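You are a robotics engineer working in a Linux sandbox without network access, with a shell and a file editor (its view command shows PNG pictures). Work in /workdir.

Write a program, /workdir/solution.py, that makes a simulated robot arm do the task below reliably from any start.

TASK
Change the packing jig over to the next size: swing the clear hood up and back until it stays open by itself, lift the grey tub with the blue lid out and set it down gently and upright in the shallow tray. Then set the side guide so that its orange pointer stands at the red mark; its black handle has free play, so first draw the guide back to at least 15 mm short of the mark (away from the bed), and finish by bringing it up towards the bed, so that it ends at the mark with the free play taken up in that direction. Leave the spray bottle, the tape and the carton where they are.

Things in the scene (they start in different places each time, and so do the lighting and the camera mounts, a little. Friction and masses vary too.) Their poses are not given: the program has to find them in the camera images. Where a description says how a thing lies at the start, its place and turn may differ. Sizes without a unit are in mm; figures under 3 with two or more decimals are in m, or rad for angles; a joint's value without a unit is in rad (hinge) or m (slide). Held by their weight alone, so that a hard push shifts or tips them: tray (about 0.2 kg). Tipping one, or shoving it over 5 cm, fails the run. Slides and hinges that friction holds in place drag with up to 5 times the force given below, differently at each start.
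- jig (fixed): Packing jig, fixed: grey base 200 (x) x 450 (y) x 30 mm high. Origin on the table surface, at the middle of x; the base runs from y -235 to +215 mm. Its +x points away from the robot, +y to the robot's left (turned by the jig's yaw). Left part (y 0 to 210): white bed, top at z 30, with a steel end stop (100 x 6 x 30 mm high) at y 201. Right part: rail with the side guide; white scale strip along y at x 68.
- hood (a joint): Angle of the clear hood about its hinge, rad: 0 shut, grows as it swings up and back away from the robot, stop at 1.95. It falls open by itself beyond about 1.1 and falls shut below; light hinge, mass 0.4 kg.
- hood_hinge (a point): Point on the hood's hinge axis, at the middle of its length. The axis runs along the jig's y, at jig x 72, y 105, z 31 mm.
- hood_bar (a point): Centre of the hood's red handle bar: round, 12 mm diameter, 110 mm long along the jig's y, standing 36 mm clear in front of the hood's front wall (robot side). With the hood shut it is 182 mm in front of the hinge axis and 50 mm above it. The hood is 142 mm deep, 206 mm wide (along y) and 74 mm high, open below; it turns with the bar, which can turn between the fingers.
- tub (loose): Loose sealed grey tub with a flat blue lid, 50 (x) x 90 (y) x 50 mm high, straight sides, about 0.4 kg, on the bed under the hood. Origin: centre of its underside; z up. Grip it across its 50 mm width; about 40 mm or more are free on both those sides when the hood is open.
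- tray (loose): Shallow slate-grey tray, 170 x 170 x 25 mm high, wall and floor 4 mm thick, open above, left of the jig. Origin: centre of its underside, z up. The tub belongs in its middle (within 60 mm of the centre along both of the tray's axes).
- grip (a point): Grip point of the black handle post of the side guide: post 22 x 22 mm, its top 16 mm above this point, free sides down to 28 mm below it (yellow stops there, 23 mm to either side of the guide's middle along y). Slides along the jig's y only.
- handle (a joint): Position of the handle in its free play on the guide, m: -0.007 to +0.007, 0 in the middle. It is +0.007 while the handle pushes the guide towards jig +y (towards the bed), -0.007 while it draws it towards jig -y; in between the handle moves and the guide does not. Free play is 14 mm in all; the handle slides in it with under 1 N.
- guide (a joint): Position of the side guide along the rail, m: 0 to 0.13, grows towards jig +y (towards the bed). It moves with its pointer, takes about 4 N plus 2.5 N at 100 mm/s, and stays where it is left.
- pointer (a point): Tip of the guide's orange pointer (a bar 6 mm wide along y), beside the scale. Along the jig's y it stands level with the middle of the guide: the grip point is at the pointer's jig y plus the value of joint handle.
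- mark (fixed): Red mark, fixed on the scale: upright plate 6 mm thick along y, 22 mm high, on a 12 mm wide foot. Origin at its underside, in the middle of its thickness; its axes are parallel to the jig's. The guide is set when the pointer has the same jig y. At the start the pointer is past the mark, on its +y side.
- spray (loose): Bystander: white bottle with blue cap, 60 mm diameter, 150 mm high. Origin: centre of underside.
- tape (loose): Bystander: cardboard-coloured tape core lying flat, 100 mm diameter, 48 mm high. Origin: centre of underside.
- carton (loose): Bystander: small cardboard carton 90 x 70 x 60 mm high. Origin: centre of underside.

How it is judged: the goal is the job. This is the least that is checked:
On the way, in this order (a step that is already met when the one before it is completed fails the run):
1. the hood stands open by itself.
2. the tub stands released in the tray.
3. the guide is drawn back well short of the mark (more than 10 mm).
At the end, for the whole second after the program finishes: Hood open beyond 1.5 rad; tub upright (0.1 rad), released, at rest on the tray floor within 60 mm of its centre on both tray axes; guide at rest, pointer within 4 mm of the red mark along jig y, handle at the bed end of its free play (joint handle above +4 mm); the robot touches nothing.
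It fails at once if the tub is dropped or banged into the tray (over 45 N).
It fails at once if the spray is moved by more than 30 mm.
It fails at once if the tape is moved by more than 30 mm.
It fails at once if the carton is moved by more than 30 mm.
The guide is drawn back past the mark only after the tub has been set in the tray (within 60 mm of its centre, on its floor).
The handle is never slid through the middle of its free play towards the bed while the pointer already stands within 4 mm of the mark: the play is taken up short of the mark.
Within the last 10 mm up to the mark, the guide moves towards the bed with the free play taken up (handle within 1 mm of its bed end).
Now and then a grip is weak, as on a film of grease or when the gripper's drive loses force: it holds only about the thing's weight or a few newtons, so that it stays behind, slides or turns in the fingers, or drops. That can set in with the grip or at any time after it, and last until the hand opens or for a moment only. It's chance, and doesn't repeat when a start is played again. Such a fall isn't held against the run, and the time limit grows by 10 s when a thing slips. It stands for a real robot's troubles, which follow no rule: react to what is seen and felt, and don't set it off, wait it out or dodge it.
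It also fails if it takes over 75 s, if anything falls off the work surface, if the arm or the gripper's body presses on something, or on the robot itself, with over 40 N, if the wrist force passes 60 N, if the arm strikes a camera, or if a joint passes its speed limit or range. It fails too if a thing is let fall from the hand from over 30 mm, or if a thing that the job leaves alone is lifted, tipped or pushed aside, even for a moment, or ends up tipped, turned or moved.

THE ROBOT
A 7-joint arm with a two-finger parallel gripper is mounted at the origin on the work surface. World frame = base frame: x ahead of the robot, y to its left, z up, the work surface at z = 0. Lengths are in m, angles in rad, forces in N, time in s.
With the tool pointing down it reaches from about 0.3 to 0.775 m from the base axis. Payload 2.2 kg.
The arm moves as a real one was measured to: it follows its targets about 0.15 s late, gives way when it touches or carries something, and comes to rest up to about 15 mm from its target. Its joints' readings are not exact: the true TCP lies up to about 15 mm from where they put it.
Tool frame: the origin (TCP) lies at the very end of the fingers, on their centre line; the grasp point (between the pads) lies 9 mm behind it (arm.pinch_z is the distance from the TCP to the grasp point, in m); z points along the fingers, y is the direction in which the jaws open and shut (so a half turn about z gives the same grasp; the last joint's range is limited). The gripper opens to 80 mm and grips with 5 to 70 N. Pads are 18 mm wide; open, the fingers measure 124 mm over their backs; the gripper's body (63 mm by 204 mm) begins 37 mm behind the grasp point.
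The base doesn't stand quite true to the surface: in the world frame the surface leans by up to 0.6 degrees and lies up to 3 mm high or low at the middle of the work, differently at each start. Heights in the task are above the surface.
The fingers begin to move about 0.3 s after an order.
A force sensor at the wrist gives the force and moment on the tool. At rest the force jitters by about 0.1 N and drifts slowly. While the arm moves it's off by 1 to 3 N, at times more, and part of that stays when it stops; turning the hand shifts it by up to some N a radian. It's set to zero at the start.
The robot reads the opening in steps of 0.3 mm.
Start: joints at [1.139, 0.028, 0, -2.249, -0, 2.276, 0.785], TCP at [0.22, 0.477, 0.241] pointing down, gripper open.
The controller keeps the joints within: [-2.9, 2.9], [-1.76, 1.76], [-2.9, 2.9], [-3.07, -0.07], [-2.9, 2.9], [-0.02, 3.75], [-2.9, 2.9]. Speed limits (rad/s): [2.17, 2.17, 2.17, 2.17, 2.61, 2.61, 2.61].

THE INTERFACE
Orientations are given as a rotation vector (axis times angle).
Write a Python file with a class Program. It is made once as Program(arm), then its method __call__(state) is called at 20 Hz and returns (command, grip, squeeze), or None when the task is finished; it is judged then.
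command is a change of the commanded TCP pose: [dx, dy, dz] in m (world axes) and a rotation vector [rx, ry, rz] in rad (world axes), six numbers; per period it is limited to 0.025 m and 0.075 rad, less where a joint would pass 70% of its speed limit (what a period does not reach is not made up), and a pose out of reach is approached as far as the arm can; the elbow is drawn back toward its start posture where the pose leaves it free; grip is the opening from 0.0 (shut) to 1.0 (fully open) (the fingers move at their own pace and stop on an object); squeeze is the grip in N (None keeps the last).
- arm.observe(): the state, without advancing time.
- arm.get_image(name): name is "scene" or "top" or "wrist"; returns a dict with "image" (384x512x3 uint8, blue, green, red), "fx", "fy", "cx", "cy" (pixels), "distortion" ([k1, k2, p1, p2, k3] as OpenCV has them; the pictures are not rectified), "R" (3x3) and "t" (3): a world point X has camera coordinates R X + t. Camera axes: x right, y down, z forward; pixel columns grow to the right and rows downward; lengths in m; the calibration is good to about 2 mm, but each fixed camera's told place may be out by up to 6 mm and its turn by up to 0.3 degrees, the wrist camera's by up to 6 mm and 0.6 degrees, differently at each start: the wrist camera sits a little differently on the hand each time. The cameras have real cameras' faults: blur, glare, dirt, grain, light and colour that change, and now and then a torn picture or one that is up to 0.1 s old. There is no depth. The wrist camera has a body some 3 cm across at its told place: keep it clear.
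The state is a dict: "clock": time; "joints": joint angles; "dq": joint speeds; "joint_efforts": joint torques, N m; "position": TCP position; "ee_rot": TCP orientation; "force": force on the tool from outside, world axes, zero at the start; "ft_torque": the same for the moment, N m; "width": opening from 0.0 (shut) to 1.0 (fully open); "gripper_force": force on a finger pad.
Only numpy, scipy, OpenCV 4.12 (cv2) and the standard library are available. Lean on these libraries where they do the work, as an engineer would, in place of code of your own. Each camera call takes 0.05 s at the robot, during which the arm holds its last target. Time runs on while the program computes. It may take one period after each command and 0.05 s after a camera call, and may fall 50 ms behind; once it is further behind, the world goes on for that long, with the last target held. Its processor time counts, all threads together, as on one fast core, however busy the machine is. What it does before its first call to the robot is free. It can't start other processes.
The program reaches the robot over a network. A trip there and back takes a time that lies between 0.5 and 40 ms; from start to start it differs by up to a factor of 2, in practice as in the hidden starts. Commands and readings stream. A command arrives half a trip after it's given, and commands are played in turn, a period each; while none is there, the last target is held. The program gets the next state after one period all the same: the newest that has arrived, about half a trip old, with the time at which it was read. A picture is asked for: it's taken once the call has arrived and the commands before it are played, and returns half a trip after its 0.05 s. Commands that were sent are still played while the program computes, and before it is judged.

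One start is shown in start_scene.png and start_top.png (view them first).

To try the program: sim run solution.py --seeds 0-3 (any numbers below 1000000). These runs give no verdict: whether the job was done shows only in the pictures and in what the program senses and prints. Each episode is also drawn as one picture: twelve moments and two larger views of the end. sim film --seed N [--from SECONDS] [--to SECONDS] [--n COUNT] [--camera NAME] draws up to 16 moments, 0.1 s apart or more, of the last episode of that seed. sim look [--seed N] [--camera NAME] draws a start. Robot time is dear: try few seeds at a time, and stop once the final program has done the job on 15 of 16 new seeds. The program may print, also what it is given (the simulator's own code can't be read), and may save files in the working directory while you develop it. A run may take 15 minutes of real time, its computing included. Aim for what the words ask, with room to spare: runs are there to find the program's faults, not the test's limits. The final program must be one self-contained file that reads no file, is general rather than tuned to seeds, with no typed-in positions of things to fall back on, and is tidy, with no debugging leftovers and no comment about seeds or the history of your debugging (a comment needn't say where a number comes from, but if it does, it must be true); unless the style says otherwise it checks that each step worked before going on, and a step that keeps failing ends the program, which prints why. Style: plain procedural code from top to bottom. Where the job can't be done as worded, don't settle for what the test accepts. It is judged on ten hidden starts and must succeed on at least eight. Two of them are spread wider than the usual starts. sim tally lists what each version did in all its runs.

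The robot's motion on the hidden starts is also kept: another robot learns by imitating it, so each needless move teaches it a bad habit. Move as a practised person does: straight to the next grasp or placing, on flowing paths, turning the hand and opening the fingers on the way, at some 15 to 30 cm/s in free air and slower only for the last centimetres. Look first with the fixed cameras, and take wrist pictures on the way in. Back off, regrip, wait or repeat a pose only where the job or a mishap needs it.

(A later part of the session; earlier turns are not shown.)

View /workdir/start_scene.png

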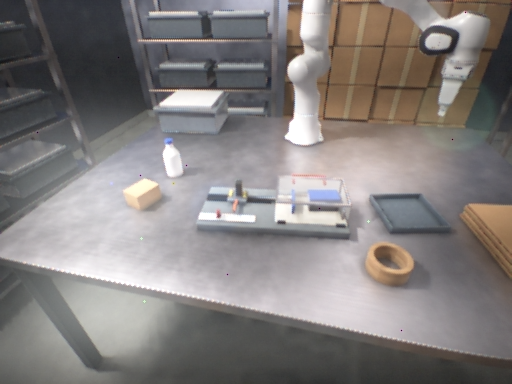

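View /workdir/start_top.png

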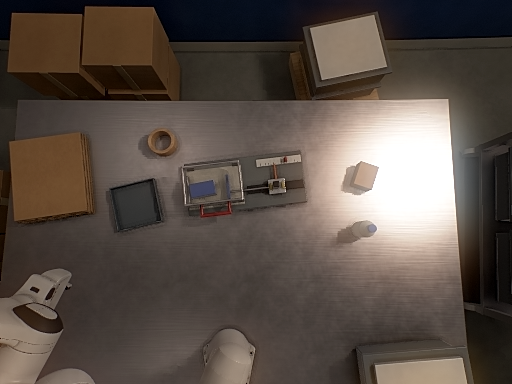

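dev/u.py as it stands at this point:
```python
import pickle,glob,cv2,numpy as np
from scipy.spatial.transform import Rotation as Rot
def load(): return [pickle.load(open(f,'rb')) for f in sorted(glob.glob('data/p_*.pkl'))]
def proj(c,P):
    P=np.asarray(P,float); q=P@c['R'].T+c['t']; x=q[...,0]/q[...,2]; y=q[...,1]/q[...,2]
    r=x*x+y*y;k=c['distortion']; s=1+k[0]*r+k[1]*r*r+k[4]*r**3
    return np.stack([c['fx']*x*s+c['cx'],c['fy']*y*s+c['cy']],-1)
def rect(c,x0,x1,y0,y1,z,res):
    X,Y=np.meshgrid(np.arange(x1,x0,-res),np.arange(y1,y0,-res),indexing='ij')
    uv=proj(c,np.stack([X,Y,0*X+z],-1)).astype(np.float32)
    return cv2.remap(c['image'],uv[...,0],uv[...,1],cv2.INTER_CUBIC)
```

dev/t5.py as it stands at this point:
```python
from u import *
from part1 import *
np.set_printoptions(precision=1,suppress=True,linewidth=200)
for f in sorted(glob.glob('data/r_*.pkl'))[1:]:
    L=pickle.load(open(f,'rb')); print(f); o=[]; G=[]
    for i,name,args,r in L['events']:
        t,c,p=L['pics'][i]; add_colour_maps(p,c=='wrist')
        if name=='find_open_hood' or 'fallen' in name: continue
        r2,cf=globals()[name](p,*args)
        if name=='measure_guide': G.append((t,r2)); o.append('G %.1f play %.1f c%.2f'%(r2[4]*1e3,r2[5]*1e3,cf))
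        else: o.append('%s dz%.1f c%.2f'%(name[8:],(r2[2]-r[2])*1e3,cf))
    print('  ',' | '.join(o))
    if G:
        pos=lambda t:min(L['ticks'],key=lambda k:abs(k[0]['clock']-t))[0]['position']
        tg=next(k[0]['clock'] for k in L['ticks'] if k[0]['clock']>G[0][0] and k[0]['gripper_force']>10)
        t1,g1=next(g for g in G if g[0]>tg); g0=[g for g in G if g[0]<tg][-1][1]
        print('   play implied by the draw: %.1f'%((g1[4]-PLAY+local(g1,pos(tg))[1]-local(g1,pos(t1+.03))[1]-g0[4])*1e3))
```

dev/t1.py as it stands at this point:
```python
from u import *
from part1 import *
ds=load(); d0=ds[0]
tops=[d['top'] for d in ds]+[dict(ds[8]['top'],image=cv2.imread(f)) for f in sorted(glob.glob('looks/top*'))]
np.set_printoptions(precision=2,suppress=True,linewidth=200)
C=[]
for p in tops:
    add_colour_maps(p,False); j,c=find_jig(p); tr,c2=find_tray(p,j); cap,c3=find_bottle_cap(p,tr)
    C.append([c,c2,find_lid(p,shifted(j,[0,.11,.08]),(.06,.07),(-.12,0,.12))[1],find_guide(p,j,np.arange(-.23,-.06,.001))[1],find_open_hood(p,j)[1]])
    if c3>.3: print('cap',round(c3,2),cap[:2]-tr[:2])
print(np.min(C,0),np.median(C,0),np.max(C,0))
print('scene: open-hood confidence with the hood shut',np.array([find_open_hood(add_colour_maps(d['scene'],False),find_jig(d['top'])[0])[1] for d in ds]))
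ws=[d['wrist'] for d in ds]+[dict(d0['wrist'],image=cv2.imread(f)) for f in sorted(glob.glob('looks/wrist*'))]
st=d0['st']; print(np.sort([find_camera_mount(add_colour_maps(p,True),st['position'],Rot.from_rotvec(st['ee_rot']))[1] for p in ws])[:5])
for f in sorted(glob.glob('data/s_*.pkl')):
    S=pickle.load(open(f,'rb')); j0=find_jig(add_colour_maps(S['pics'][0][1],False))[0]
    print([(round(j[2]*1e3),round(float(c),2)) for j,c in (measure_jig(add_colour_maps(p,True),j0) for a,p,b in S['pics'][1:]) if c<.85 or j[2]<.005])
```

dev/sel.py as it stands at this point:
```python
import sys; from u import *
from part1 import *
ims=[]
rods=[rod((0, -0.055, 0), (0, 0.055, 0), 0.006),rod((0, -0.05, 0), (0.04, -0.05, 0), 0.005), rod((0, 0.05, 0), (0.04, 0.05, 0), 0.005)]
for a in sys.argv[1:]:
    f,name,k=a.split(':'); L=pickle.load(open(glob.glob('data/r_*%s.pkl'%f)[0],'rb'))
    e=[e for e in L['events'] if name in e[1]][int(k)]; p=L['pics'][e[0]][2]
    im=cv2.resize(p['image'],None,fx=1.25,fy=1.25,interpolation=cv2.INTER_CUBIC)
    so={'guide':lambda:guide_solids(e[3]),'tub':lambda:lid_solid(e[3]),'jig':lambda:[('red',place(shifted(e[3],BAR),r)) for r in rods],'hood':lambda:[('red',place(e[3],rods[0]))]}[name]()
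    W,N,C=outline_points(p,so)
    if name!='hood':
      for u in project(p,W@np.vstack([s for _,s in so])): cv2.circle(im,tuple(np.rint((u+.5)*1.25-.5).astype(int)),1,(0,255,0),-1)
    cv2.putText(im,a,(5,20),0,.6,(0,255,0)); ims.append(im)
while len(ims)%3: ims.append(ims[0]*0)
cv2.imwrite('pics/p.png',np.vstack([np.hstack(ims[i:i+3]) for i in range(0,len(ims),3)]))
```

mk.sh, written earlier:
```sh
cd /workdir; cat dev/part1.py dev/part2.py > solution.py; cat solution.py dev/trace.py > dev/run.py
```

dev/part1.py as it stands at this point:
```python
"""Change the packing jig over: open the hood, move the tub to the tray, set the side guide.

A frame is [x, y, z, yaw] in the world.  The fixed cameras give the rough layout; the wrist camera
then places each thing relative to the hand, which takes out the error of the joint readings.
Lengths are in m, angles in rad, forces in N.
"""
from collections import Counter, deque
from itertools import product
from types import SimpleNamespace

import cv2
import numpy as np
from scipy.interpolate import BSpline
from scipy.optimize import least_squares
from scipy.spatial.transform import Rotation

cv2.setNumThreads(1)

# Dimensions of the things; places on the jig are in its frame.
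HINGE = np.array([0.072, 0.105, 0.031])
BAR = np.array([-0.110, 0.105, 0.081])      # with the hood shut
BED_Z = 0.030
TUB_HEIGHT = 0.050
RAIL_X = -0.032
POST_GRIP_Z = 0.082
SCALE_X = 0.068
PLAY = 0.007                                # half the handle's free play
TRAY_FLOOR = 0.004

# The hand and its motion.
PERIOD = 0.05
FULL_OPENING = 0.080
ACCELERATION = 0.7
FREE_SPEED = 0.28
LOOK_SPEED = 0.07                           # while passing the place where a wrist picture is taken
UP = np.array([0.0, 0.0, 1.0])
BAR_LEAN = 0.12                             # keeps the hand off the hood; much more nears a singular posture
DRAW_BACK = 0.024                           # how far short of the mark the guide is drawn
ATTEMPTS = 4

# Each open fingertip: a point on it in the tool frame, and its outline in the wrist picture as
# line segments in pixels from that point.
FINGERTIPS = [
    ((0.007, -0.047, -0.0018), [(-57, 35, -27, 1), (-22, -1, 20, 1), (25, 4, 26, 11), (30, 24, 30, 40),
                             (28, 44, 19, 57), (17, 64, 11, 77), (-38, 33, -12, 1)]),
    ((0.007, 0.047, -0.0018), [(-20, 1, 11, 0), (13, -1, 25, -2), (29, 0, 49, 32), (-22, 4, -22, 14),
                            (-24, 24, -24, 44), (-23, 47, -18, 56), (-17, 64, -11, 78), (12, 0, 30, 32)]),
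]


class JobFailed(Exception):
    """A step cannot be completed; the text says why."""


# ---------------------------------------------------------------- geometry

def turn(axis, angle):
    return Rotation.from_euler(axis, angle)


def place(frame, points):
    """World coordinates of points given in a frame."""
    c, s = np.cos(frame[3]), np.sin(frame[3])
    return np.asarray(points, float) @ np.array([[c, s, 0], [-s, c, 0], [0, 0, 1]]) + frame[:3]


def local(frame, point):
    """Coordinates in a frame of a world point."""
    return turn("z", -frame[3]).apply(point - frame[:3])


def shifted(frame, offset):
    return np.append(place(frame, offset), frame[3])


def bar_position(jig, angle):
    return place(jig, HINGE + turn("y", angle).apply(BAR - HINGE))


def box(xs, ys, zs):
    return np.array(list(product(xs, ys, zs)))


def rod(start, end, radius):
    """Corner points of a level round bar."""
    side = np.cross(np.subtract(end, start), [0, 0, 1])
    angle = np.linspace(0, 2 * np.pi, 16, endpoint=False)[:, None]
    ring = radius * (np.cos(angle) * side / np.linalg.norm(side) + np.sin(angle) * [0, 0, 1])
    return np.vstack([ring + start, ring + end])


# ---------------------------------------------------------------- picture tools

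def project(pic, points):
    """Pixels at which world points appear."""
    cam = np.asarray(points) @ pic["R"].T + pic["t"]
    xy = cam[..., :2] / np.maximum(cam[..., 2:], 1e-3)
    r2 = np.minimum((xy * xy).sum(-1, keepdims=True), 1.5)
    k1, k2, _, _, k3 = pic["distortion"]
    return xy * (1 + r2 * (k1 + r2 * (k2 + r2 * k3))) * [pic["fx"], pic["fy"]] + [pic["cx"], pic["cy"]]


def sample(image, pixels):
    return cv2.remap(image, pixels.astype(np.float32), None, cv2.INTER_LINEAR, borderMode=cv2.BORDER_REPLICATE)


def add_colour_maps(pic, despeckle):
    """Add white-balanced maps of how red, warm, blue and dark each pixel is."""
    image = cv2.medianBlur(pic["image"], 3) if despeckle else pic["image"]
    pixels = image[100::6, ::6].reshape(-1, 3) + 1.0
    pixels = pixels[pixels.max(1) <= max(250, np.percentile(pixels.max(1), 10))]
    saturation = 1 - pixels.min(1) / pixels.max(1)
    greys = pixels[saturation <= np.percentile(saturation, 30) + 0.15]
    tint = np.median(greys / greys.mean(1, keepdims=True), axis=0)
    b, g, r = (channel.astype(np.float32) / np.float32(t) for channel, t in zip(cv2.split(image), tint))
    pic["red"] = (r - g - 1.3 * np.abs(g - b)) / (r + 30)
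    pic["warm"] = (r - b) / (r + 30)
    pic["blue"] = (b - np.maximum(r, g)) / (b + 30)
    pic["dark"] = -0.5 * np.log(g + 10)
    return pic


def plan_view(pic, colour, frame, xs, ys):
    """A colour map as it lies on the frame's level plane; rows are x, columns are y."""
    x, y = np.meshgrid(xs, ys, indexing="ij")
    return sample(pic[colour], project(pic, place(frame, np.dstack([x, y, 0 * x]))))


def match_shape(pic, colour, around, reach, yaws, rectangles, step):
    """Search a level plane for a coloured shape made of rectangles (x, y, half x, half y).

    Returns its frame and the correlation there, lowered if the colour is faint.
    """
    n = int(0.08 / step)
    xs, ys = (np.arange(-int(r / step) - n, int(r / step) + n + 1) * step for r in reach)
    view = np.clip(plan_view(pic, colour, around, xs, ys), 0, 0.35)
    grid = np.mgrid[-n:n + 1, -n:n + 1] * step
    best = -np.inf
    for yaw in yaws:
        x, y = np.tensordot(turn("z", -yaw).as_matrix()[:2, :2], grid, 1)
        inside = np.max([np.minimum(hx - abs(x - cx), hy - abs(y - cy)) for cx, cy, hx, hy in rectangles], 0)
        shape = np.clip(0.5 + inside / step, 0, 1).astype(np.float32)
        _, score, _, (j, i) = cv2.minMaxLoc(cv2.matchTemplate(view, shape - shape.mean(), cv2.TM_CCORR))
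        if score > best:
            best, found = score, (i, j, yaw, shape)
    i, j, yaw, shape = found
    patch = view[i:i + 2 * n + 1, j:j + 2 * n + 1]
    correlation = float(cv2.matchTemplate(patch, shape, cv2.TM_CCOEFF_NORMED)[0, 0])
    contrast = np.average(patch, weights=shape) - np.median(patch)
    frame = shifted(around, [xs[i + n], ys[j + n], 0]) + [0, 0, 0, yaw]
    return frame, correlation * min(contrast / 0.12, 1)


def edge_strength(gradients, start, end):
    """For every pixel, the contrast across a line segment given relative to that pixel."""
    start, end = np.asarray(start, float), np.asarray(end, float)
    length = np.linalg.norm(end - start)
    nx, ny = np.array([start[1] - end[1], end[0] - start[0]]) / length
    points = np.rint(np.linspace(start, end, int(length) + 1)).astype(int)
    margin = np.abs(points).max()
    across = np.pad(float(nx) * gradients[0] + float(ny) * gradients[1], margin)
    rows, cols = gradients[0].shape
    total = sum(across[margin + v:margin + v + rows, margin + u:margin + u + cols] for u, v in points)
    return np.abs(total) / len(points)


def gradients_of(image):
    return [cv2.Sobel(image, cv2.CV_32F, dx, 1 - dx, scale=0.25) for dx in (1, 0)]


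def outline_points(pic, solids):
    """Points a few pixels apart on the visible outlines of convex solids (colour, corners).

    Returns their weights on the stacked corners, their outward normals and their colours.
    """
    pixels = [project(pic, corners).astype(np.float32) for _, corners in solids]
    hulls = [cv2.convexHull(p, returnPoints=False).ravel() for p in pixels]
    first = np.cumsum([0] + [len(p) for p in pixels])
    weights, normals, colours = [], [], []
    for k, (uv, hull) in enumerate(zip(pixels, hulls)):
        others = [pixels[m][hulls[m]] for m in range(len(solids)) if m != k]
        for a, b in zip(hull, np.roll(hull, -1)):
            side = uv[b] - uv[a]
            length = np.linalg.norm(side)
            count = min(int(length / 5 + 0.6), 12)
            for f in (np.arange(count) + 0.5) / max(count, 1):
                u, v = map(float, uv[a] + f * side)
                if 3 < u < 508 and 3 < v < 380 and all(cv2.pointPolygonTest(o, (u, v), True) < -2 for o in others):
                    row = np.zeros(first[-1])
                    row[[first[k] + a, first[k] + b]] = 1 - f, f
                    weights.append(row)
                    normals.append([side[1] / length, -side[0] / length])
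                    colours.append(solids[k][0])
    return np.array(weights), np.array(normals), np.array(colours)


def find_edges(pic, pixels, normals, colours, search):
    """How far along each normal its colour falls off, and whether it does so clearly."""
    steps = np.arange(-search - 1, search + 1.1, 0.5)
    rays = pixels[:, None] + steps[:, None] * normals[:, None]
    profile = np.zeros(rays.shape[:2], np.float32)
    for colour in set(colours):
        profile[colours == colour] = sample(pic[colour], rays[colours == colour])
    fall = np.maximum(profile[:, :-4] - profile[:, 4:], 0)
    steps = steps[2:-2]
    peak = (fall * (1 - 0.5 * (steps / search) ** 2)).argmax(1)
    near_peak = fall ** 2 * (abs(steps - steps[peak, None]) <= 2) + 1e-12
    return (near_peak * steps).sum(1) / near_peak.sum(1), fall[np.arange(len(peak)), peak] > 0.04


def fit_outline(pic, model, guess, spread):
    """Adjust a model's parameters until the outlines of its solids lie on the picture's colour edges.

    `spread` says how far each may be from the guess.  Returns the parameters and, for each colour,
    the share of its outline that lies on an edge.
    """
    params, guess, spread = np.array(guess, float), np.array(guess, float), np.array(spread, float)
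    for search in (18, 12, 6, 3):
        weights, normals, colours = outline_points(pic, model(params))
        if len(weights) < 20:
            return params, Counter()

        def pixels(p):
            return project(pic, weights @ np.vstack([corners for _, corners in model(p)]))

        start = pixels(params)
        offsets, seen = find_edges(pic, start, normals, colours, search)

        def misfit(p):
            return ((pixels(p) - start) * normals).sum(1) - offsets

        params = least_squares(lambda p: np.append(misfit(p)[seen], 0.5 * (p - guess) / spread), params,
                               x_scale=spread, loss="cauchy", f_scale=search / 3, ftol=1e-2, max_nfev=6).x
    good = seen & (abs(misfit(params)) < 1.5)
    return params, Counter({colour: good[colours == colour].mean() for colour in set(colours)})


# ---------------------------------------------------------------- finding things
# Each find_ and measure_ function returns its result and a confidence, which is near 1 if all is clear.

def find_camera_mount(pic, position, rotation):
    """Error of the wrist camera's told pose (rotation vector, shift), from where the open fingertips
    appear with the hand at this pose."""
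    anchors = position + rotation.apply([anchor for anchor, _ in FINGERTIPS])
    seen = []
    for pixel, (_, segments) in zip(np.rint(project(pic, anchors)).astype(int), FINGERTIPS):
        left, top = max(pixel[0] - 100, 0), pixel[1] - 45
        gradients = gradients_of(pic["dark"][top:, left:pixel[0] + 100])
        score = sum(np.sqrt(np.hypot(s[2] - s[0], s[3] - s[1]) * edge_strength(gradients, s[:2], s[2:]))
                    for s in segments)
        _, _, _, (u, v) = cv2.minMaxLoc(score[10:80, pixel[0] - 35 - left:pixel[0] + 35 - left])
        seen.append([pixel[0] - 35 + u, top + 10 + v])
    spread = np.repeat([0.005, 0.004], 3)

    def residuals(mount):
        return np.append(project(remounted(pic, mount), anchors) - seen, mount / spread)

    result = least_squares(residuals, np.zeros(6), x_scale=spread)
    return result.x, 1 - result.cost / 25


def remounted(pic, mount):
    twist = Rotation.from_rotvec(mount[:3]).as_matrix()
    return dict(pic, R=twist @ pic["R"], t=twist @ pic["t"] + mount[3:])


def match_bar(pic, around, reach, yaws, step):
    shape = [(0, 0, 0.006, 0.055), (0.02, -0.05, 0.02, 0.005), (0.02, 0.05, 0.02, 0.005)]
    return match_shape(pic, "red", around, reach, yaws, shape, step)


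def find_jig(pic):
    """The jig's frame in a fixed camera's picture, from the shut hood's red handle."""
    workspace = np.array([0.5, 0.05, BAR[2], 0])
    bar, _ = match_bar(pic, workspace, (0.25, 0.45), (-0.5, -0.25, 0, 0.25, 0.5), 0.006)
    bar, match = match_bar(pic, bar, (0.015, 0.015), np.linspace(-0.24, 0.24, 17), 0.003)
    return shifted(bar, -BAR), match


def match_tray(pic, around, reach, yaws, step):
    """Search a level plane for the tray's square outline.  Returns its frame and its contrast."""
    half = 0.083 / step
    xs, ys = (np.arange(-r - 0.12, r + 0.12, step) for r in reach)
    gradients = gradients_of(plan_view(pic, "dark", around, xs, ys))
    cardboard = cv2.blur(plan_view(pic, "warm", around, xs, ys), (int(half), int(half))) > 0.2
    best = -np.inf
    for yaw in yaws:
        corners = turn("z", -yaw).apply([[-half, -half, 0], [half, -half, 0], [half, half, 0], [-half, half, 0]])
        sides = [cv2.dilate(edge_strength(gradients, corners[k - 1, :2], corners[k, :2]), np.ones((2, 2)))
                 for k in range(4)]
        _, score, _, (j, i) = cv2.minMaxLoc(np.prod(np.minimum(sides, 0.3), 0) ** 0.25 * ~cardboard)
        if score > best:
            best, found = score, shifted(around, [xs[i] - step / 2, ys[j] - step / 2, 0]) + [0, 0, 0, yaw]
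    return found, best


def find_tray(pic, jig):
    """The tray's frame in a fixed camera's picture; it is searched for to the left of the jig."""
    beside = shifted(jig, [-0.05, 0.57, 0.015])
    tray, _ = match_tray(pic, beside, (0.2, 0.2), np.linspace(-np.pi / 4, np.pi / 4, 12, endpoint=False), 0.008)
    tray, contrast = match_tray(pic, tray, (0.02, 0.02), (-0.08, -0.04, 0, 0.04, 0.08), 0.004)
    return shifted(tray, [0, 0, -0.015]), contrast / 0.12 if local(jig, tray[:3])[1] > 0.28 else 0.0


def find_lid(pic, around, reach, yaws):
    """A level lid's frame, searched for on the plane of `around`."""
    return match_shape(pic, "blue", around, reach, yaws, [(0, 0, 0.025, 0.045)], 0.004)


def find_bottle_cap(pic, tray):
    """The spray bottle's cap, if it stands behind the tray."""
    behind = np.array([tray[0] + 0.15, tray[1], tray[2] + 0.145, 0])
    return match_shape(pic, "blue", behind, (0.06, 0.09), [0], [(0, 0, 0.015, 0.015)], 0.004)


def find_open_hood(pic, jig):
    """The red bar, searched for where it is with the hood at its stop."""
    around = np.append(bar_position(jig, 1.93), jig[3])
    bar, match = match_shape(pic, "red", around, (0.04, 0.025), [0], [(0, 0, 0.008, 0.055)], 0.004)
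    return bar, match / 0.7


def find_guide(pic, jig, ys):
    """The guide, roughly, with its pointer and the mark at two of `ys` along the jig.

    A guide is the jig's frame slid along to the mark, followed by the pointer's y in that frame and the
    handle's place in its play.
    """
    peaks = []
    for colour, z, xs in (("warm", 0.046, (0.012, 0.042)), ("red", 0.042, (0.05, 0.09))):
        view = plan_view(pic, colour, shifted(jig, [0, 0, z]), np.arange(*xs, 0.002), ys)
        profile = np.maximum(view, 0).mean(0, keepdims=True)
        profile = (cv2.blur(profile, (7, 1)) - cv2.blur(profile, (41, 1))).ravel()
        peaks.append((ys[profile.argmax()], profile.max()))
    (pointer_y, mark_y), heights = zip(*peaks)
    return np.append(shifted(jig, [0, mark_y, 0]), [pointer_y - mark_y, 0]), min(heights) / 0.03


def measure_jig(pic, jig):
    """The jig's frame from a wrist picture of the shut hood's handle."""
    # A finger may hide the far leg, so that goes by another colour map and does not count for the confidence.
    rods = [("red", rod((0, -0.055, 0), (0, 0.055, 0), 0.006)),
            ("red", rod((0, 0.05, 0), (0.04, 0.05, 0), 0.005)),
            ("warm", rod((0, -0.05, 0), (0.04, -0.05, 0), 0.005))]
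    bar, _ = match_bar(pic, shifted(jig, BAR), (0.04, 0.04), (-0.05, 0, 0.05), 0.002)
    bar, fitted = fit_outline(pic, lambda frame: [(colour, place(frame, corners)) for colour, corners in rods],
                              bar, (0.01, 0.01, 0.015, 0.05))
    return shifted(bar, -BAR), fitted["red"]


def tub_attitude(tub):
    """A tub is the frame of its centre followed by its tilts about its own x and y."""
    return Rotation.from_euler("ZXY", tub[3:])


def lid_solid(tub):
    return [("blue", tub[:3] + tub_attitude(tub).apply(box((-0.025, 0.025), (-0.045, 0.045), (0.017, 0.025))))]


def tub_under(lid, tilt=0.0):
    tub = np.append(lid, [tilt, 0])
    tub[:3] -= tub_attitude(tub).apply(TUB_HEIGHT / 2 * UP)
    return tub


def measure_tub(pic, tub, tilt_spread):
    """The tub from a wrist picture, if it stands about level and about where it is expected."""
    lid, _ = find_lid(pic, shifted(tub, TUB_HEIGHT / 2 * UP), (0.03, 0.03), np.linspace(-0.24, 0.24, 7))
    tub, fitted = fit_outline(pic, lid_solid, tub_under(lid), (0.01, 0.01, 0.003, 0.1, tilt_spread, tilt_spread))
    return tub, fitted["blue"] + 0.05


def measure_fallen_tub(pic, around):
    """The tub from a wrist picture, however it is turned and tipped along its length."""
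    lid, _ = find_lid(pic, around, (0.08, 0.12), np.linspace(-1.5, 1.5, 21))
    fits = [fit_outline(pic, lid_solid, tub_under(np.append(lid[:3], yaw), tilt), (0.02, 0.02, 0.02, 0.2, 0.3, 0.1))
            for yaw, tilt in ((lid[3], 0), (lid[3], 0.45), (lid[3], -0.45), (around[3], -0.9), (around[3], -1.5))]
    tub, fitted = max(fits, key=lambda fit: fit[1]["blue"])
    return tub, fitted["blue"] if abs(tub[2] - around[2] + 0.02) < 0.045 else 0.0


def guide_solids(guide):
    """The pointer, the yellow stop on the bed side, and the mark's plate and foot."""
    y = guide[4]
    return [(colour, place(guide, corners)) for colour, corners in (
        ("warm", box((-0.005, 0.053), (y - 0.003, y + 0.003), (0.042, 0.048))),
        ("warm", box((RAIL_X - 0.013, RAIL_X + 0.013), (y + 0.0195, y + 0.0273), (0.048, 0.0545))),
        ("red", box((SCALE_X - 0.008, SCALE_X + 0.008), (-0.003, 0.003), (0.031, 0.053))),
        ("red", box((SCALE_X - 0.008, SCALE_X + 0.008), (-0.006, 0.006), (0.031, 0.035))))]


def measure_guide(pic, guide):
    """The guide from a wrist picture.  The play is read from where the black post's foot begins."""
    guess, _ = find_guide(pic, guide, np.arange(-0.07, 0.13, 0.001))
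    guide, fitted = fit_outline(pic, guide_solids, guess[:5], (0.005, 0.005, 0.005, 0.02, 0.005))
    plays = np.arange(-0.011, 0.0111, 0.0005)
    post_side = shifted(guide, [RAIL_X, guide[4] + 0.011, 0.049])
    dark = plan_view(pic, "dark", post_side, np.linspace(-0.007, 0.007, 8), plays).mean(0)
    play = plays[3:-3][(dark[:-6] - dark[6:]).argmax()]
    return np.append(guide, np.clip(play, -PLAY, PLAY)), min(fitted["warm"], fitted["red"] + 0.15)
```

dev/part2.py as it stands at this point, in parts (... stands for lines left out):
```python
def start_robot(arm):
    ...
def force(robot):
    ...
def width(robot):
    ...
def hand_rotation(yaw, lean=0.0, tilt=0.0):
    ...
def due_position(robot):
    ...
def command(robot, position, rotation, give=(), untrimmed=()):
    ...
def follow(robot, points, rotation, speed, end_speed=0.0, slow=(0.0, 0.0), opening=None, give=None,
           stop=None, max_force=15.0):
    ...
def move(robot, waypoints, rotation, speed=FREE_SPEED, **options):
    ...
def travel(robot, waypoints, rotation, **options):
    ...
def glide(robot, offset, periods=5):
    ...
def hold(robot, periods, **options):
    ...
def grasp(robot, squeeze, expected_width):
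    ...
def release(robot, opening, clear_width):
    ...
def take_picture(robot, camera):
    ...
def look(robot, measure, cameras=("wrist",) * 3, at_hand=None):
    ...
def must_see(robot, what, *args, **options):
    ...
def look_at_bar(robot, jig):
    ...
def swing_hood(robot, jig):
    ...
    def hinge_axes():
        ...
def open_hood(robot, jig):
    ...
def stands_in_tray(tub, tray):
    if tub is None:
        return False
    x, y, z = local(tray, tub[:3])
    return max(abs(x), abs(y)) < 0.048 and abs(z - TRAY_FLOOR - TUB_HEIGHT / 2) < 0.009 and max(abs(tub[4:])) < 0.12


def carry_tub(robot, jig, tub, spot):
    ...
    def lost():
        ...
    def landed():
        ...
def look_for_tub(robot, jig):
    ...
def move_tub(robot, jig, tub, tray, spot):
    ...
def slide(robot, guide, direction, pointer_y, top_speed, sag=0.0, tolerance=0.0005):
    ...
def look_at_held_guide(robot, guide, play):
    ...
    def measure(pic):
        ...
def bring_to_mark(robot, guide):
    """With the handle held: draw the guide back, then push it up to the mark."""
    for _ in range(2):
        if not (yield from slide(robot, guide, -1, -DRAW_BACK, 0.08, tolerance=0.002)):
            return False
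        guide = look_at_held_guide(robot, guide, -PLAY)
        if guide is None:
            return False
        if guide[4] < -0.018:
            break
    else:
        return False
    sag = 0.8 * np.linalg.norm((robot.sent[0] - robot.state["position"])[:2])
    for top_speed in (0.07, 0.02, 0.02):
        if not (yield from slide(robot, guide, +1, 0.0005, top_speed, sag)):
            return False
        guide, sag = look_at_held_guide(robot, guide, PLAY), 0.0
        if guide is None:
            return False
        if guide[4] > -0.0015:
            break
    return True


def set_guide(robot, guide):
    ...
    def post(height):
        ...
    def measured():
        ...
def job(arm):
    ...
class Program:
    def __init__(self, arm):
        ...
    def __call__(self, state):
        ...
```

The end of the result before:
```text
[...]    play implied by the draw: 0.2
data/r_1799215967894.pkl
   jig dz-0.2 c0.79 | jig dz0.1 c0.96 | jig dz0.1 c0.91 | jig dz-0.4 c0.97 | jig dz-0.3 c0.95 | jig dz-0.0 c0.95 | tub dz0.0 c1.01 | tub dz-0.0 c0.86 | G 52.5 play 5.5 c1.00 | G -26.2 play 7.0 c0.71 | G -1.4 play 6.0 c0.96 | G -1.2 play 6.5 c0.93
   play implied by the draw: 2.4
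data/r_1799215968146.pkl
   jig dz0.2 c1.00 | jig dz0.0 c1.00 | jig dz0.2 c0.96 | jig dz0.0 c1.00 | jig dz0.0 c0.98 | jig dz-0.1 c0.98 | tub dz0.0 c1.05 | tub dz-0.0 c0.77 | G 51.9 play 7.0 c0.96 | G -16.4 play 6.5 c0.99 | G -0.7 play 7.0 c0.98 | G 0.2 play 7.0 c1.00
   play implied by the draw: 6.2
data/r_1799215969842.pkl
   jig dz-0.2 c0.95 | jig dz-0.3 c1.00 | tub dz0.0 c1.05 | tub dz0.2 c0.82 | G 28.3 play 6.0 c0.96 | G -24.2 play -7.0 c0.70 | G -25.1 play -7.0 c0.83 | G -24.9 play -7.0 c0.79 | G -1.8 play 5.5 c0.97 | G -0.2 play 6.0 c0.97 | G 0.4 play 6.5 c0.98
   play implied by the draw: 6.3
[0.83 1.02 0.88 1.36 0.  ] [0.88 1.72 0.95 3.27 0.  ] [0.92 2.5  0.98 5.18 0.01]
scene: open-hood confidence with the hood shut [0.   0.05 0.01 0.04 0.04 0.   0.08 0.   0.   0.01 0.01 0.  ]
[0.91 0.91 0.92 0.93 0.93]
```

```bash
cd /workdir; cat > dev/t6.py <<'E'
from u import *
from part1 import *
rows=[]
for f in sorted(glob.glob('data/r_*.pkl'))[2:]:
    L=pickle.load(open(f,'rb')); row=[]
    E=[e for e in L['events'] if e[1]=='measure_guide']
    for i,name,args,r in [E[0],[e for e in E if e[3][4]<-.01][0],E[-1]]:
        p=add_colour_maps(L['pics'][i][2],True); g,_=measure_guide(p,args[0])
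        v=plan_view(p,'image',shifted(g,[RAIL_X,g[4]+.011,.049]),np.arange(-.025,.025,.00025),np.arange(-.025,.02,.00025))
        for k in (-.007,.007): cv2.line(v,(int((k+.025)/.00025),0),(int((k+.025)/.00025),30),(0,255,0))
        row+= [v,cv2.cvtColor(v[...,0],cv2.COLOR_GRAY2BGR)]
    rows.append(np.hstack(row))
cv2.imwrite('pics/p.png',np.vstack(rows))
E
python3 dev/t6.py
```

View /workdir/pics/p.png

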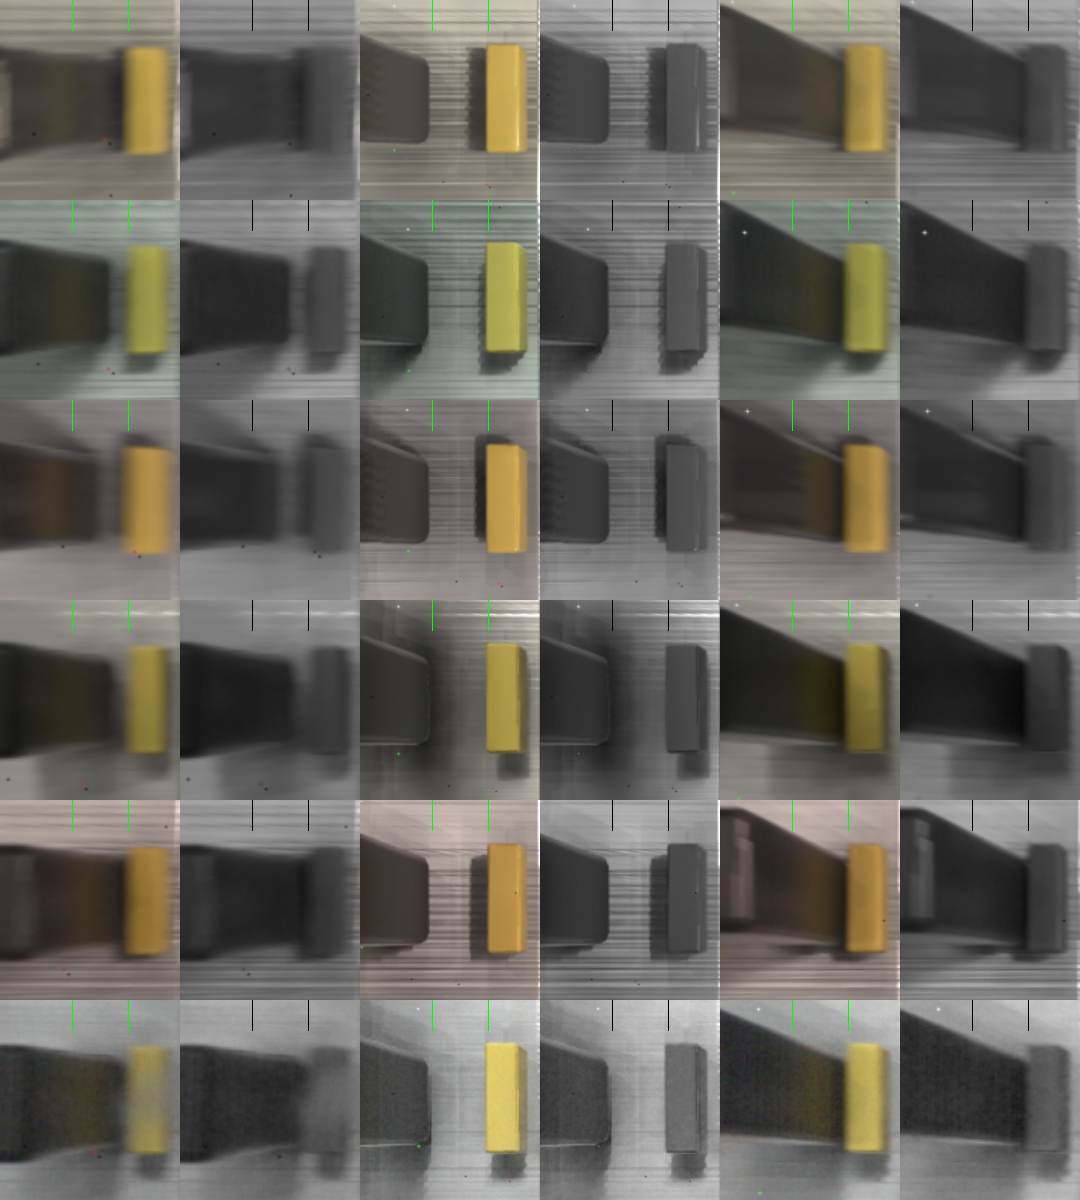

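```bash
cd /workdir; python3 - <<'E'
s=open('dev/part1.py').read()
s=s.replace('-0.5 * np.log(g + 10)','-0.5 * np.log(np.minimum(b, g) + 10)')
s=s.replace('''    plays = np.arange(-0.011, 0.0111, 0.0005)''','''    plays = np.arange(-0.012, PLAY, 0.0005)''')
s=s.replace('''    play = plays[3:-3][(dark[:-6] - dark[6:]).argmax()]
    return np.append(guide, np.clip(play, -PLAY, PLAY)), min''','''    bare = plays[(dark < np.median(dark[:7]) - 0.13) & (plays >= -PLAY)]
    return np.append(guide, bare[0] if len(bare) else PLAY), min''').replace("The play is read from where the black post's foot begins.","The play is read from where the bare carriage shows beyond the\n    black post's foot.")
open('dev/part1.py','w').write(s)
E
sh dev/mk.sh; python3 dev/t5.py | sed 's/jig dz[^|]*| //g'; python3 dev/t1.py | sed -n '5,7p'; python3 dev/sel.py 965750:tub:1; python3 - <<'E'
import sys; sys.path.insert(0,'dev')
from u import *
from part1 import *
L=pickle.load(open('data/r_1799215965750.pkl','rb')); e=[e for e in L['events'] if e[1]=='measure_tub'][1]; p=add_colour_maps(L['pics'][e[0]][2],True)
print(p['blue'][[100,170,250,330],200], p['image'][[100,170,250,330],200], e[2], find_lid(p, shifted(e[2][0], TUB_HEIGHT / 2 * UP), (0.03, 0.03), np.linspace(-0.24, 0.24, 7)))
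E
```

```text
data/r_1799215877246.pkl
   jig dz-0.1 c1.00
data/r_1799215879700.pkl
   tub dz0.0 c0.99 | tub dz-0.0 c0.87 | G 39.6 play 7.0 c0.96 | G -15.0 play -7.0 c0.99 | G -23.1 play -7.0 c0.99 | G -1.6 play 7.0 c0.99 | G -0.8 play 7.0 c1.00
   play implied by the draw: 2.0
data/r_1799215880111.pkl
   tub dz-0.0 c0.81 | tub dz-0.0 c0.87 | G 47.1 play 2.5 c0.96 | G -23.8 play -7.0 c0.99 | G -1.3 play 6.0 c0.97 | G -0.2 play 7.0 c0.98
   play implied by the draw: 2.5
data/r_1799215965750.pkl
   tub dz-0.0 c0.89 | tub dz-0.0 c0.11 | tub dz-0.0 c0.08 | tub dz-0.0 c0.08 | G 51.7 play -1.0 c0.75 | G 50.2 play -4.0 c1.00 | G -23.4 play -7.0 c0.99 | G -1.9 play 7.0 c0.97 | G -0.6 play 7.0 c0.97 | G 0.1 play 7.0 c0.97
   play implied by the draw: 0.2
data/r_1799215967894.pkl
   tub dz0.0 c1.01 | tub dz-0.0 c0.86 | G 52.5 play 2.5 c1.00 | G -26.2 play -2.0 c0.71 | G -1.4 play 7.0 c0.96 | G -1.2 play 7.0 c0.93
   play implied by the draw: 2.4
data/r_1799215968146.pkl
   tub dz0.0 c1.05 | tub dz-0.0 c0.77 | G 51.9 play 7.0 c0.96 | G -16.4 play -7.0 c0.99 | G -0.7 play 7.0 c0.98 | G 0.2 play 7.0 c1.00
   play implied by the draw: 6.2
data/r_1799215969842.pkl
   tub dz0.0 c1.05 | tub dz0.2 c0.82 | G 28.3 play 6.0 c0.96 | G -24.2 play -7.0 c0.70 | G -25.1 play -7.0 c0.83 | G -24.9 play -7.0 c0.79 | G -1.8 play 6.0 c0.97 | G -0.2 play 6.0 c0.97 | G 0.4 play 7.0 c0.98
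   play implied by the draw: 6.3
[0.83 1.02 0.88 1.36 0.  ] [0.88 1.71 0.95 3.27 0.  ] [0.92 2.5  0.98 5.18 0.01]
scene: open-hood confidence with the hood shut [0.   0.05 0.01 0.04 0.04 0.   0.08 0.   0.   0.01 0.01 0.  ]
[0.88 0.91 0.92 0.92 0.93]
[-0.0072065  -0.06272075  0.30734658  0.32366666] [[115 109 108]
 [ 93  89  94]
 [152  90  71]
 [147  84  63]] [array([0.56969257, 0.39150127, 0.03195281, 0.00744725, 0.        ,
       0.        ]), 0.05] (array([0.56569268, 0.39147148, 0.05695281, 0.00744725]), 0.7885141968727112)
```

```bash
cd /workdir; python3 - <<'E'
import sys; sys.path.insert(0,'dev')
from u import *
import part1
from part1 import *
np.set_printoptions(precision=1,suppress=True,linewidth=200)
L=pickle.load(open('data/r_1799215965750.pkl','rb')); e=[e for e in L['events'] if e[1]=='measure_tub'][1]; p=add_colour_maps(L['pics'][e[0]][2],True)
fe=part1.find_edges; ls=part1.least_squares
def f(*a):
    r=fe(*a); print(a[4],r[0],r[1].mean()); return r
def l(*a,**k):
    r=ls(*a,**k); print(r.x*1e3,r.nfev,r.status,r.cost); return r
part1.find_edges=f; part1.least_squares=l
print(measure_tub(p,*e[2]))
E
```

```text
18 [ -0.7  -0.6  -0.6   0.2   0.7   0.4  -1.6  -1.3  10.9  10.3  11.8  11.   12.9  13.1  13.1  13.4   0.5   0.1  -0.5  -2.9  -4.3  -4.4  -4.6  -4.9  -5.   -5.2  -5.4  -5.6  -5.8  -6.   -6.2  -8.  -13.
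  -8.4  -6.4] 1.0
[564.6 389.3  32.3   7.3   3.   -0.2] 6 0 295.01084806509647
12 [4.2 3.9 4.3 4.7 4.6 4.2 2.1 3.  7.6 6.2 5.7 6.4 7.6 8.  7.8 7.6 5.9 6.1 5.6 5.1 5.  4.9 4.6 4.4 4.3 4.1 4.  3.8 3.6 3.3 3.3 2.9 1.4 1.8 2.2] 1.0
[564.6 389.3  32.3   7.3   3.   -0.2] 6 0 240.07403765670833
6 [4.1 3.9 4.2 4.6 4.5 4.2 1.8 3.  5.8 5.6 5.3 5.3 5.5 5.5 5.7 5.7 5.1 5.3 5.  4.9 4.7 4.8 4.5 4.4 4.2 4.1 4.  3.7 3.6 3.3 3.2 2.9 1.4 1.3 2.1] 1.0
[564.6 389.3  32.3   7.3   3.   -0.2] 6 0 115.72757460722345
3 [ 2.6  2.5  2.2  2.5  2.4  2.5  1.6  2.4  0.2  2.2  2.5  2.6  2.6  2.5  0.7 -0.9  2.7  1.2  2.6  2.5  2.5  2.6  2.5  2.6  2.6  2.6  2.6  2.4  2.4  2.4  2.4  2.4  1.2  1.3  1.8] 0.7142857142857143
[564.6 389.3  32.3   7.3   3.   -0.2] 6 0 22.958616722401526
(array([ 0.6,  0.4,  0. ,  0. ,  0. , -0. ]), np.float64(0.10714285714285715))
```

```bash
cd /workdir; python3 - <<'E'
s=open('dev/part1.py').read()
old=s[s.index("        params = least_squares(lambda p: np.append(misfit"):s.index("    good = seen &")]
s=s.replace(old,'''        for _ in range(2):
            trust = seen / np.hypot(1, misfit(params) / (search / 4))
            params = least_squares(lambda p: np.append(trust * misfit(p), (p - guess) / spread), params,
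                                   x_scale=spread, max_nfev=2).x
''')
open('dev/part1.py','w').write(s)
s=open('dev/part2.py').read().replace("TUB_HEIGHT / 2) < 0.009","TUB_HEIGHT / 2) < 0.012")
open('dev/part2.py','w').write(s)
E
sh dev/mk.sh; time python3 dev/t5.py | grep -v implied; python3 dev/t1.py | tail -2 | cut -c1-300
cat > dev/fault.py <<'E'

# ---- development only: provoke mishaps to exercise the recoveries
MODE = @MODE@
N = Counter()
_grasp2 = grasp
def grasp(robot, squeeze, w):
    N[w] += 1
    if N[w] == 1 and w == 0.012 and 'hood' in MODE:
        yield from move(robot, [robot.position + 0.012 * UP], robot.rotation, 0.05); squeeze = 5
    if N[w] == 1 and w == 0.022 and 'guide' in MODE: squeeze = 5
    ok = yield from _grasp2(robot, squeeze, w)
    return ok or N[w] == 1
_carry = carry_tub
def carry_tub(robot, jig, tub, spot):
    N['c'] += 1
    if N['c'] == 1 and 'rim' in MODE:
        yield from _carry(robot, jig, tub, spot + [0, -0.10, 0.02]); return None
    if N['c'] == 1 and 'stop' in MODE:
        yield from _carry(robot, jig, tub, place(jig, [-0.03, 0.188, 0.062])); return None
    if N['c'] == 1 and 'over' in MODE:
        yield from _carry(robot, jig, tub, place(jig, [-0.03, 0.213, 0.062])); return None
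    return (yield from _carry(robot, jig, tub, spot))
E
f(){ sed "s/@MODE@/'$1'/" dev/fault.py | cat dev/run.py - > dev/f_$2.py; sim run dev/f_$2.py --seeds $2; }
f "hood rim guide" 7; f "stop" 8; f over 9
```

```text
data/r_1799215877246.pkl
   jig dz-0.1 c0.97 | jig dz-0.2 c0.97 | jig dz-0.1 c1.00 | jig dz-0.2 c0.98 | jig dz-0.2 c0.90 | jig dz-0.1 c1.00 | jig dz-0.1 c0.91 | jig dz-0.1 c1.00
data/r_1799215879700.pkl
   jig dz-0.1 c1.00 | jig dz-0.1 c1.00 | tub dz-0.0 c0.99 | tub dz-0.3 c0.87 | G 39.6 play 7.0 c0.91 | G -15.0 play -7.0 c0.99 | G -23.1 play -7.0 c0.99 | G -1.6 play 7.0 c0.99 | G -0.8 play 7.0 c1.00
data/r_1799215880111.pkl
   jig dz-0.1 c0.97 | jig dz-0.2 c0.98 | tub dz-0.1 c0.81 | tub dz-0.0 c0.87 | G 47.2 play 2.5 c0.98 | G -23.8 play -7.0 c0.99 | G -1.3 play 6.0 c0.97 | G -0.2 play 7.0 c0.98
data/r_1799215965750.pkl
   jig dz-0.1 c0.95 | jig dz-0.1 c0.98 | tub dz-0.2 c0.87 | tub dz4.0 c0.82 | tub dz4.0 c0.82 | tub dz4.0 c0.82 | G 50.9 play -1.0 c0.80 | G 50.3 play -4.0 c1.00 | G -23.4 play -7.0 c0.99 | G -1.8 play 7.0 c0.97 | G -0.6 play 7.0 c0.97 | G 0.2 play 7.0 c0.97
data/r_1799215967894.pkl
   jig dz-1.5 c0.77 | jig dz-0.0 c0.95 | jig dz-0.5 c0.93 | jig dz-0.4 c0.95 | jig dz-0.3 c0.93 | jig dz-0.1 c0.95 | tub dz-0.0 c1.01 | tub dz-0.3 c0.88 | G 52.8 play 2.5 c1.00 | G -26.2 play -2.0 c0.71 | G -1.4 play 7.0 c0.96 | G -1.1 play 7.0 c0.93
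data/r_1799215968146.pkl
   jig dz0.2 c1.00 | jig dz0.0 c1.00 | jig dz0.1 c0.96 | jig dz0.0 c1.00 | jig dz0.0 c0.98 | jig dz-0.1 c0.98 | tub dz-0.0 c1.05 | tub dz2.2 c0.76 | G 52.1 play 7.0 c0.98 | G -16.4 play -7.0 c0.99 | G -0.7 play 7.0 c0.98 | G 0.2 play 7.0 c1.00
data/r_1799215969842.pkl
   jig dz-0.2 c0.95 | jig dz-0.4 c1.00 | tub dz-0.0 c1.05 | tub dz2.0 c0.96 | G 28.5 play 6.0 c0.98 | G -24.2 play -7.0 c0.70 | G -25.0 play -7.0 c0.88 | G -24.9 play -7.0 c0.79 | G -1.8 play 6.0 c0.97 | G -0.2 play 6.0 c0.97 | G 0.5 play 7.0 c0.98
[(3, 1.0)]
[(2, 0.98), (4, 0.98)]
seed 7: ran (36.11 s)
  peaks (forces smoothed over 0.04 s; joint_speed as a share of its limit): {'wrist_N': 14.27, 'joint_speed': 0.38}
  printed:
    2.24 measure_jig [621.4 -16.4   9.8 -76.6] c=0.96 red=0.96 warm=0.96
    2.33 measure_jig [620.7 -16.6  10.  -81.5] c=0.98 red=0.98 warm=1.00
    4.25 grasp True err [ 5.1  1.7 -2.7] F [-2.3  1.6 -2. ] w 11.1
    5.85 find_open_hood [769.6  52.5 193.8 -81.5] c=0.03 
    5.85 find_open_hood [797.5  50.3 193.8 -81.5] c=0.01 
    5.85 find_open_hood [853.3  93.9 193.8 -81.5] c=0.05 
    The hood is not open: going for its bar again.
    6.89 measure_jig [622.2 -18.   10.8 -83.2] c=0.85 red=0.85 warm=0.96
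    6.97 measure_jig [622.1 -17.6  10.7 -81.1] c=0.96 red=0.96 warm=0.80
    8.65 grasp True err [-1.6 -0.4  1.8] F [-6.3 -0.6  5.7] w 11.1
    11.20 find_open_hood [814.8  96.2 194.5 -81.1] c=0.97 
    12.53 measure_tub [ 629.2  125.6   66.7 -120.7    0.1   -0. ] c=1.03 blue=0.98
    14.22 grasp True err [-1.6 -0.5  1.5] F [-1.1 -0.2  0.6] w 49.6
    The tub is not seen standing in the tray: looking for it.
    17.72 measure_fallen_tub [543.3 276.3  53.4 -95.6 358.1  49.6] c=1.00 blue=0.71
    19.70 grasp True err [-1.  -1.1  1.8] F [-0.6 -0.4  1. ] w 50.2
    22.00 measure_tub [537.6 390.4  42.7 -67.7 -18.4 -10.7] c=1.00 blue=0.95
    24.78 measure_guide [ 610.5 -170.2   10.5  -85.6   28.4   -0.5] c=0.98 red=0.95 warm=0.98
    26.31 grasp True err [-0.5  0.5  1.4] F [-3.   0.6  4.7] w 21.9
    28.61 measure_guide [ 610.3 -170.5   10.4  -87.4   28.6   -7. ] c=1.00 red=1.00 warm=1.00
    The guide is not set: taking its handle again.
    30.24 grasp True err [-2.3  0.2  1.3] F [-4.6  1.3  5.1] w 21.3
    31.49 measure_guide [ 611.2 -168.1   10.4  -89.7  -23.    -7. ] c=0.99 red=1.00 warm=0.99
    33.42 measure_guide [ 611.1 -167.9   10.7  -88.6   -0.6    6. ] c=0.99 red=0.97 warm=0.99
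    34.71 measure_guide [ 610.4 -169.7   10.   -87.7   -0.2    7. ] c=0.98 red=1.00 warm=0.98
    Done: the pointer is -0.2 mm from the mark.
    data/r_1799216237651.pkl
seed 7 drawn, picture: /workdir/pics/film_36_7.png
1 run
seed 8: ran (22.87 s, 0.07 s of it while the program computed)
  peaks (forces smoothed over 0.04 s; joint_speed as a share of its limit): {'wrist_N': 13.68, 'joint_speed': 0.64}
  printed:
    2.19 measure_jig [561.1 -14.1   5.2  57.9] c=1.00 red=1.00 warm=1.00
    2.27 measure_jig [561.1 -13.6   5.6  57.9] c=1.00 red=1.00 warm=1.00
    3.90 grasp True err [-0.7  0.4 -0. ] F [-2.2 -0.6  3.4] w 11.1
    6.85 find_open_hood [738.9  77.8 189.4  57.9] c=0.99 
    8.28 measure_tub [535.4 128.6  62.8  14.5  -0.1  -0. ] c=1.05 blue=1.00
    9.96 grasp True err [-1.   0.2  1.7] F [-1.3  0.3  1.7] w 49.6
    The tub is not seen standing in the tray: looking for it.
    12.86 measure_fallen_tub [  519.6   144.2   109.    223.9 -1735.5   167.2] c=0.00 blue=0.65
    12.86 measure_fallen_tub [  520.1   134.7    93.4   132.7 -1628.5    86.9] c=0.52 blue=0.52
    15.27 grasp True err [ 0.   0.5 -0.6] F [1.1 0.7 0.8] w 49.3
    19.07 measure_tub [537.4 353.7  34.6  53.8   5.4   1.4] c=0.19 blue=0.14
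    19.07 measure_tub [520.6 407.   35.8 471.1   2.6  -1.5] c=0.09 blue=0.04
    19.07 measure_tub [527.1 393.2  40.  121.   -3.   89.8] c=0.42 blue=0.37
    The tub is not seen standing in the tray: looking for it.
    20.81 measure_fallen_tub [ 542.6  366.8   60.9  263.   587.8 -284.6] c=0.30 blue=0.27
    20.81 measure_fallen_tub [535.4 364.   59.5  81.7 574.  -73.6] c=0.37 blue=0.31
    21.25 measure_fallen_tub [  536.    349.3    92.2    30.8 -1547.7     6.6] c=0.39 blue=0.39
    21.25 measure_fallen_tub [  540.    335.8    63.7    57.2 -1468.8    12.4] c=0.39 blue=0.39
    21.25 measure_fallen_tub [  540.3   335.1    64.3    20.6 -1485.8     2.3] c=0.37 blue=0.37
    Stopped: cannot make out how the tub lies.
    data/r_1799216267038.pkl
seed 8 drawn, picture: /workdir/pics/film_37_8.png
1 run
seed 9: ran (15.22 s)
  peaks (forces smoothed over 0.04 s; joint_speed as a share of its limit): {'wrist_N': 12.4, 'joint_speed': 0.48}
  printed:
    2.77 measure_jig [ 543.1 -200.     4.8   60.5] c=0.98 red=0.98 warm=0.72
    2.86 measure_jig [ 543.4 -200.3    4.1   60.1] c=1.00 red=1.00 warm=0.72
    4.55 grasp True err [-0.3  0.6 -1.5] F [-5.   2.   6.2] w 11.1
    7.40 find_open_hood [ 721.  -108.5  187.9   60.1] c=1.02 
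    8.84 measure_tub [515.7 -58.9  61.9 -15.4   0.   -0. ] c=1.03 blue=0.98
    10.54 grasp True err [-0.9  0.3  1.5] F [-2.8  0.5  5. ] w 49.6
    The tub is not seen standing in the tray: looking for it.
    13.54 measure_fallen_tub [ 515.3 -123.7   49.7   69.9 -917.1   -0.8] c=0.04 blue=0.00
    13.54 measure_fallen_tub [510.3 -98.9  46.3 -41.8 421.2   0.1] c=0.10 blue=0.00
    Stopped: cannot make out the tub.
    data/r_1799216287866.pkl
seed 9 drawn, picture: /workdir/pics/film_38_9.png
1 run

real	0m2.121s
user	0m2.562s
sys	0m0.140s
```

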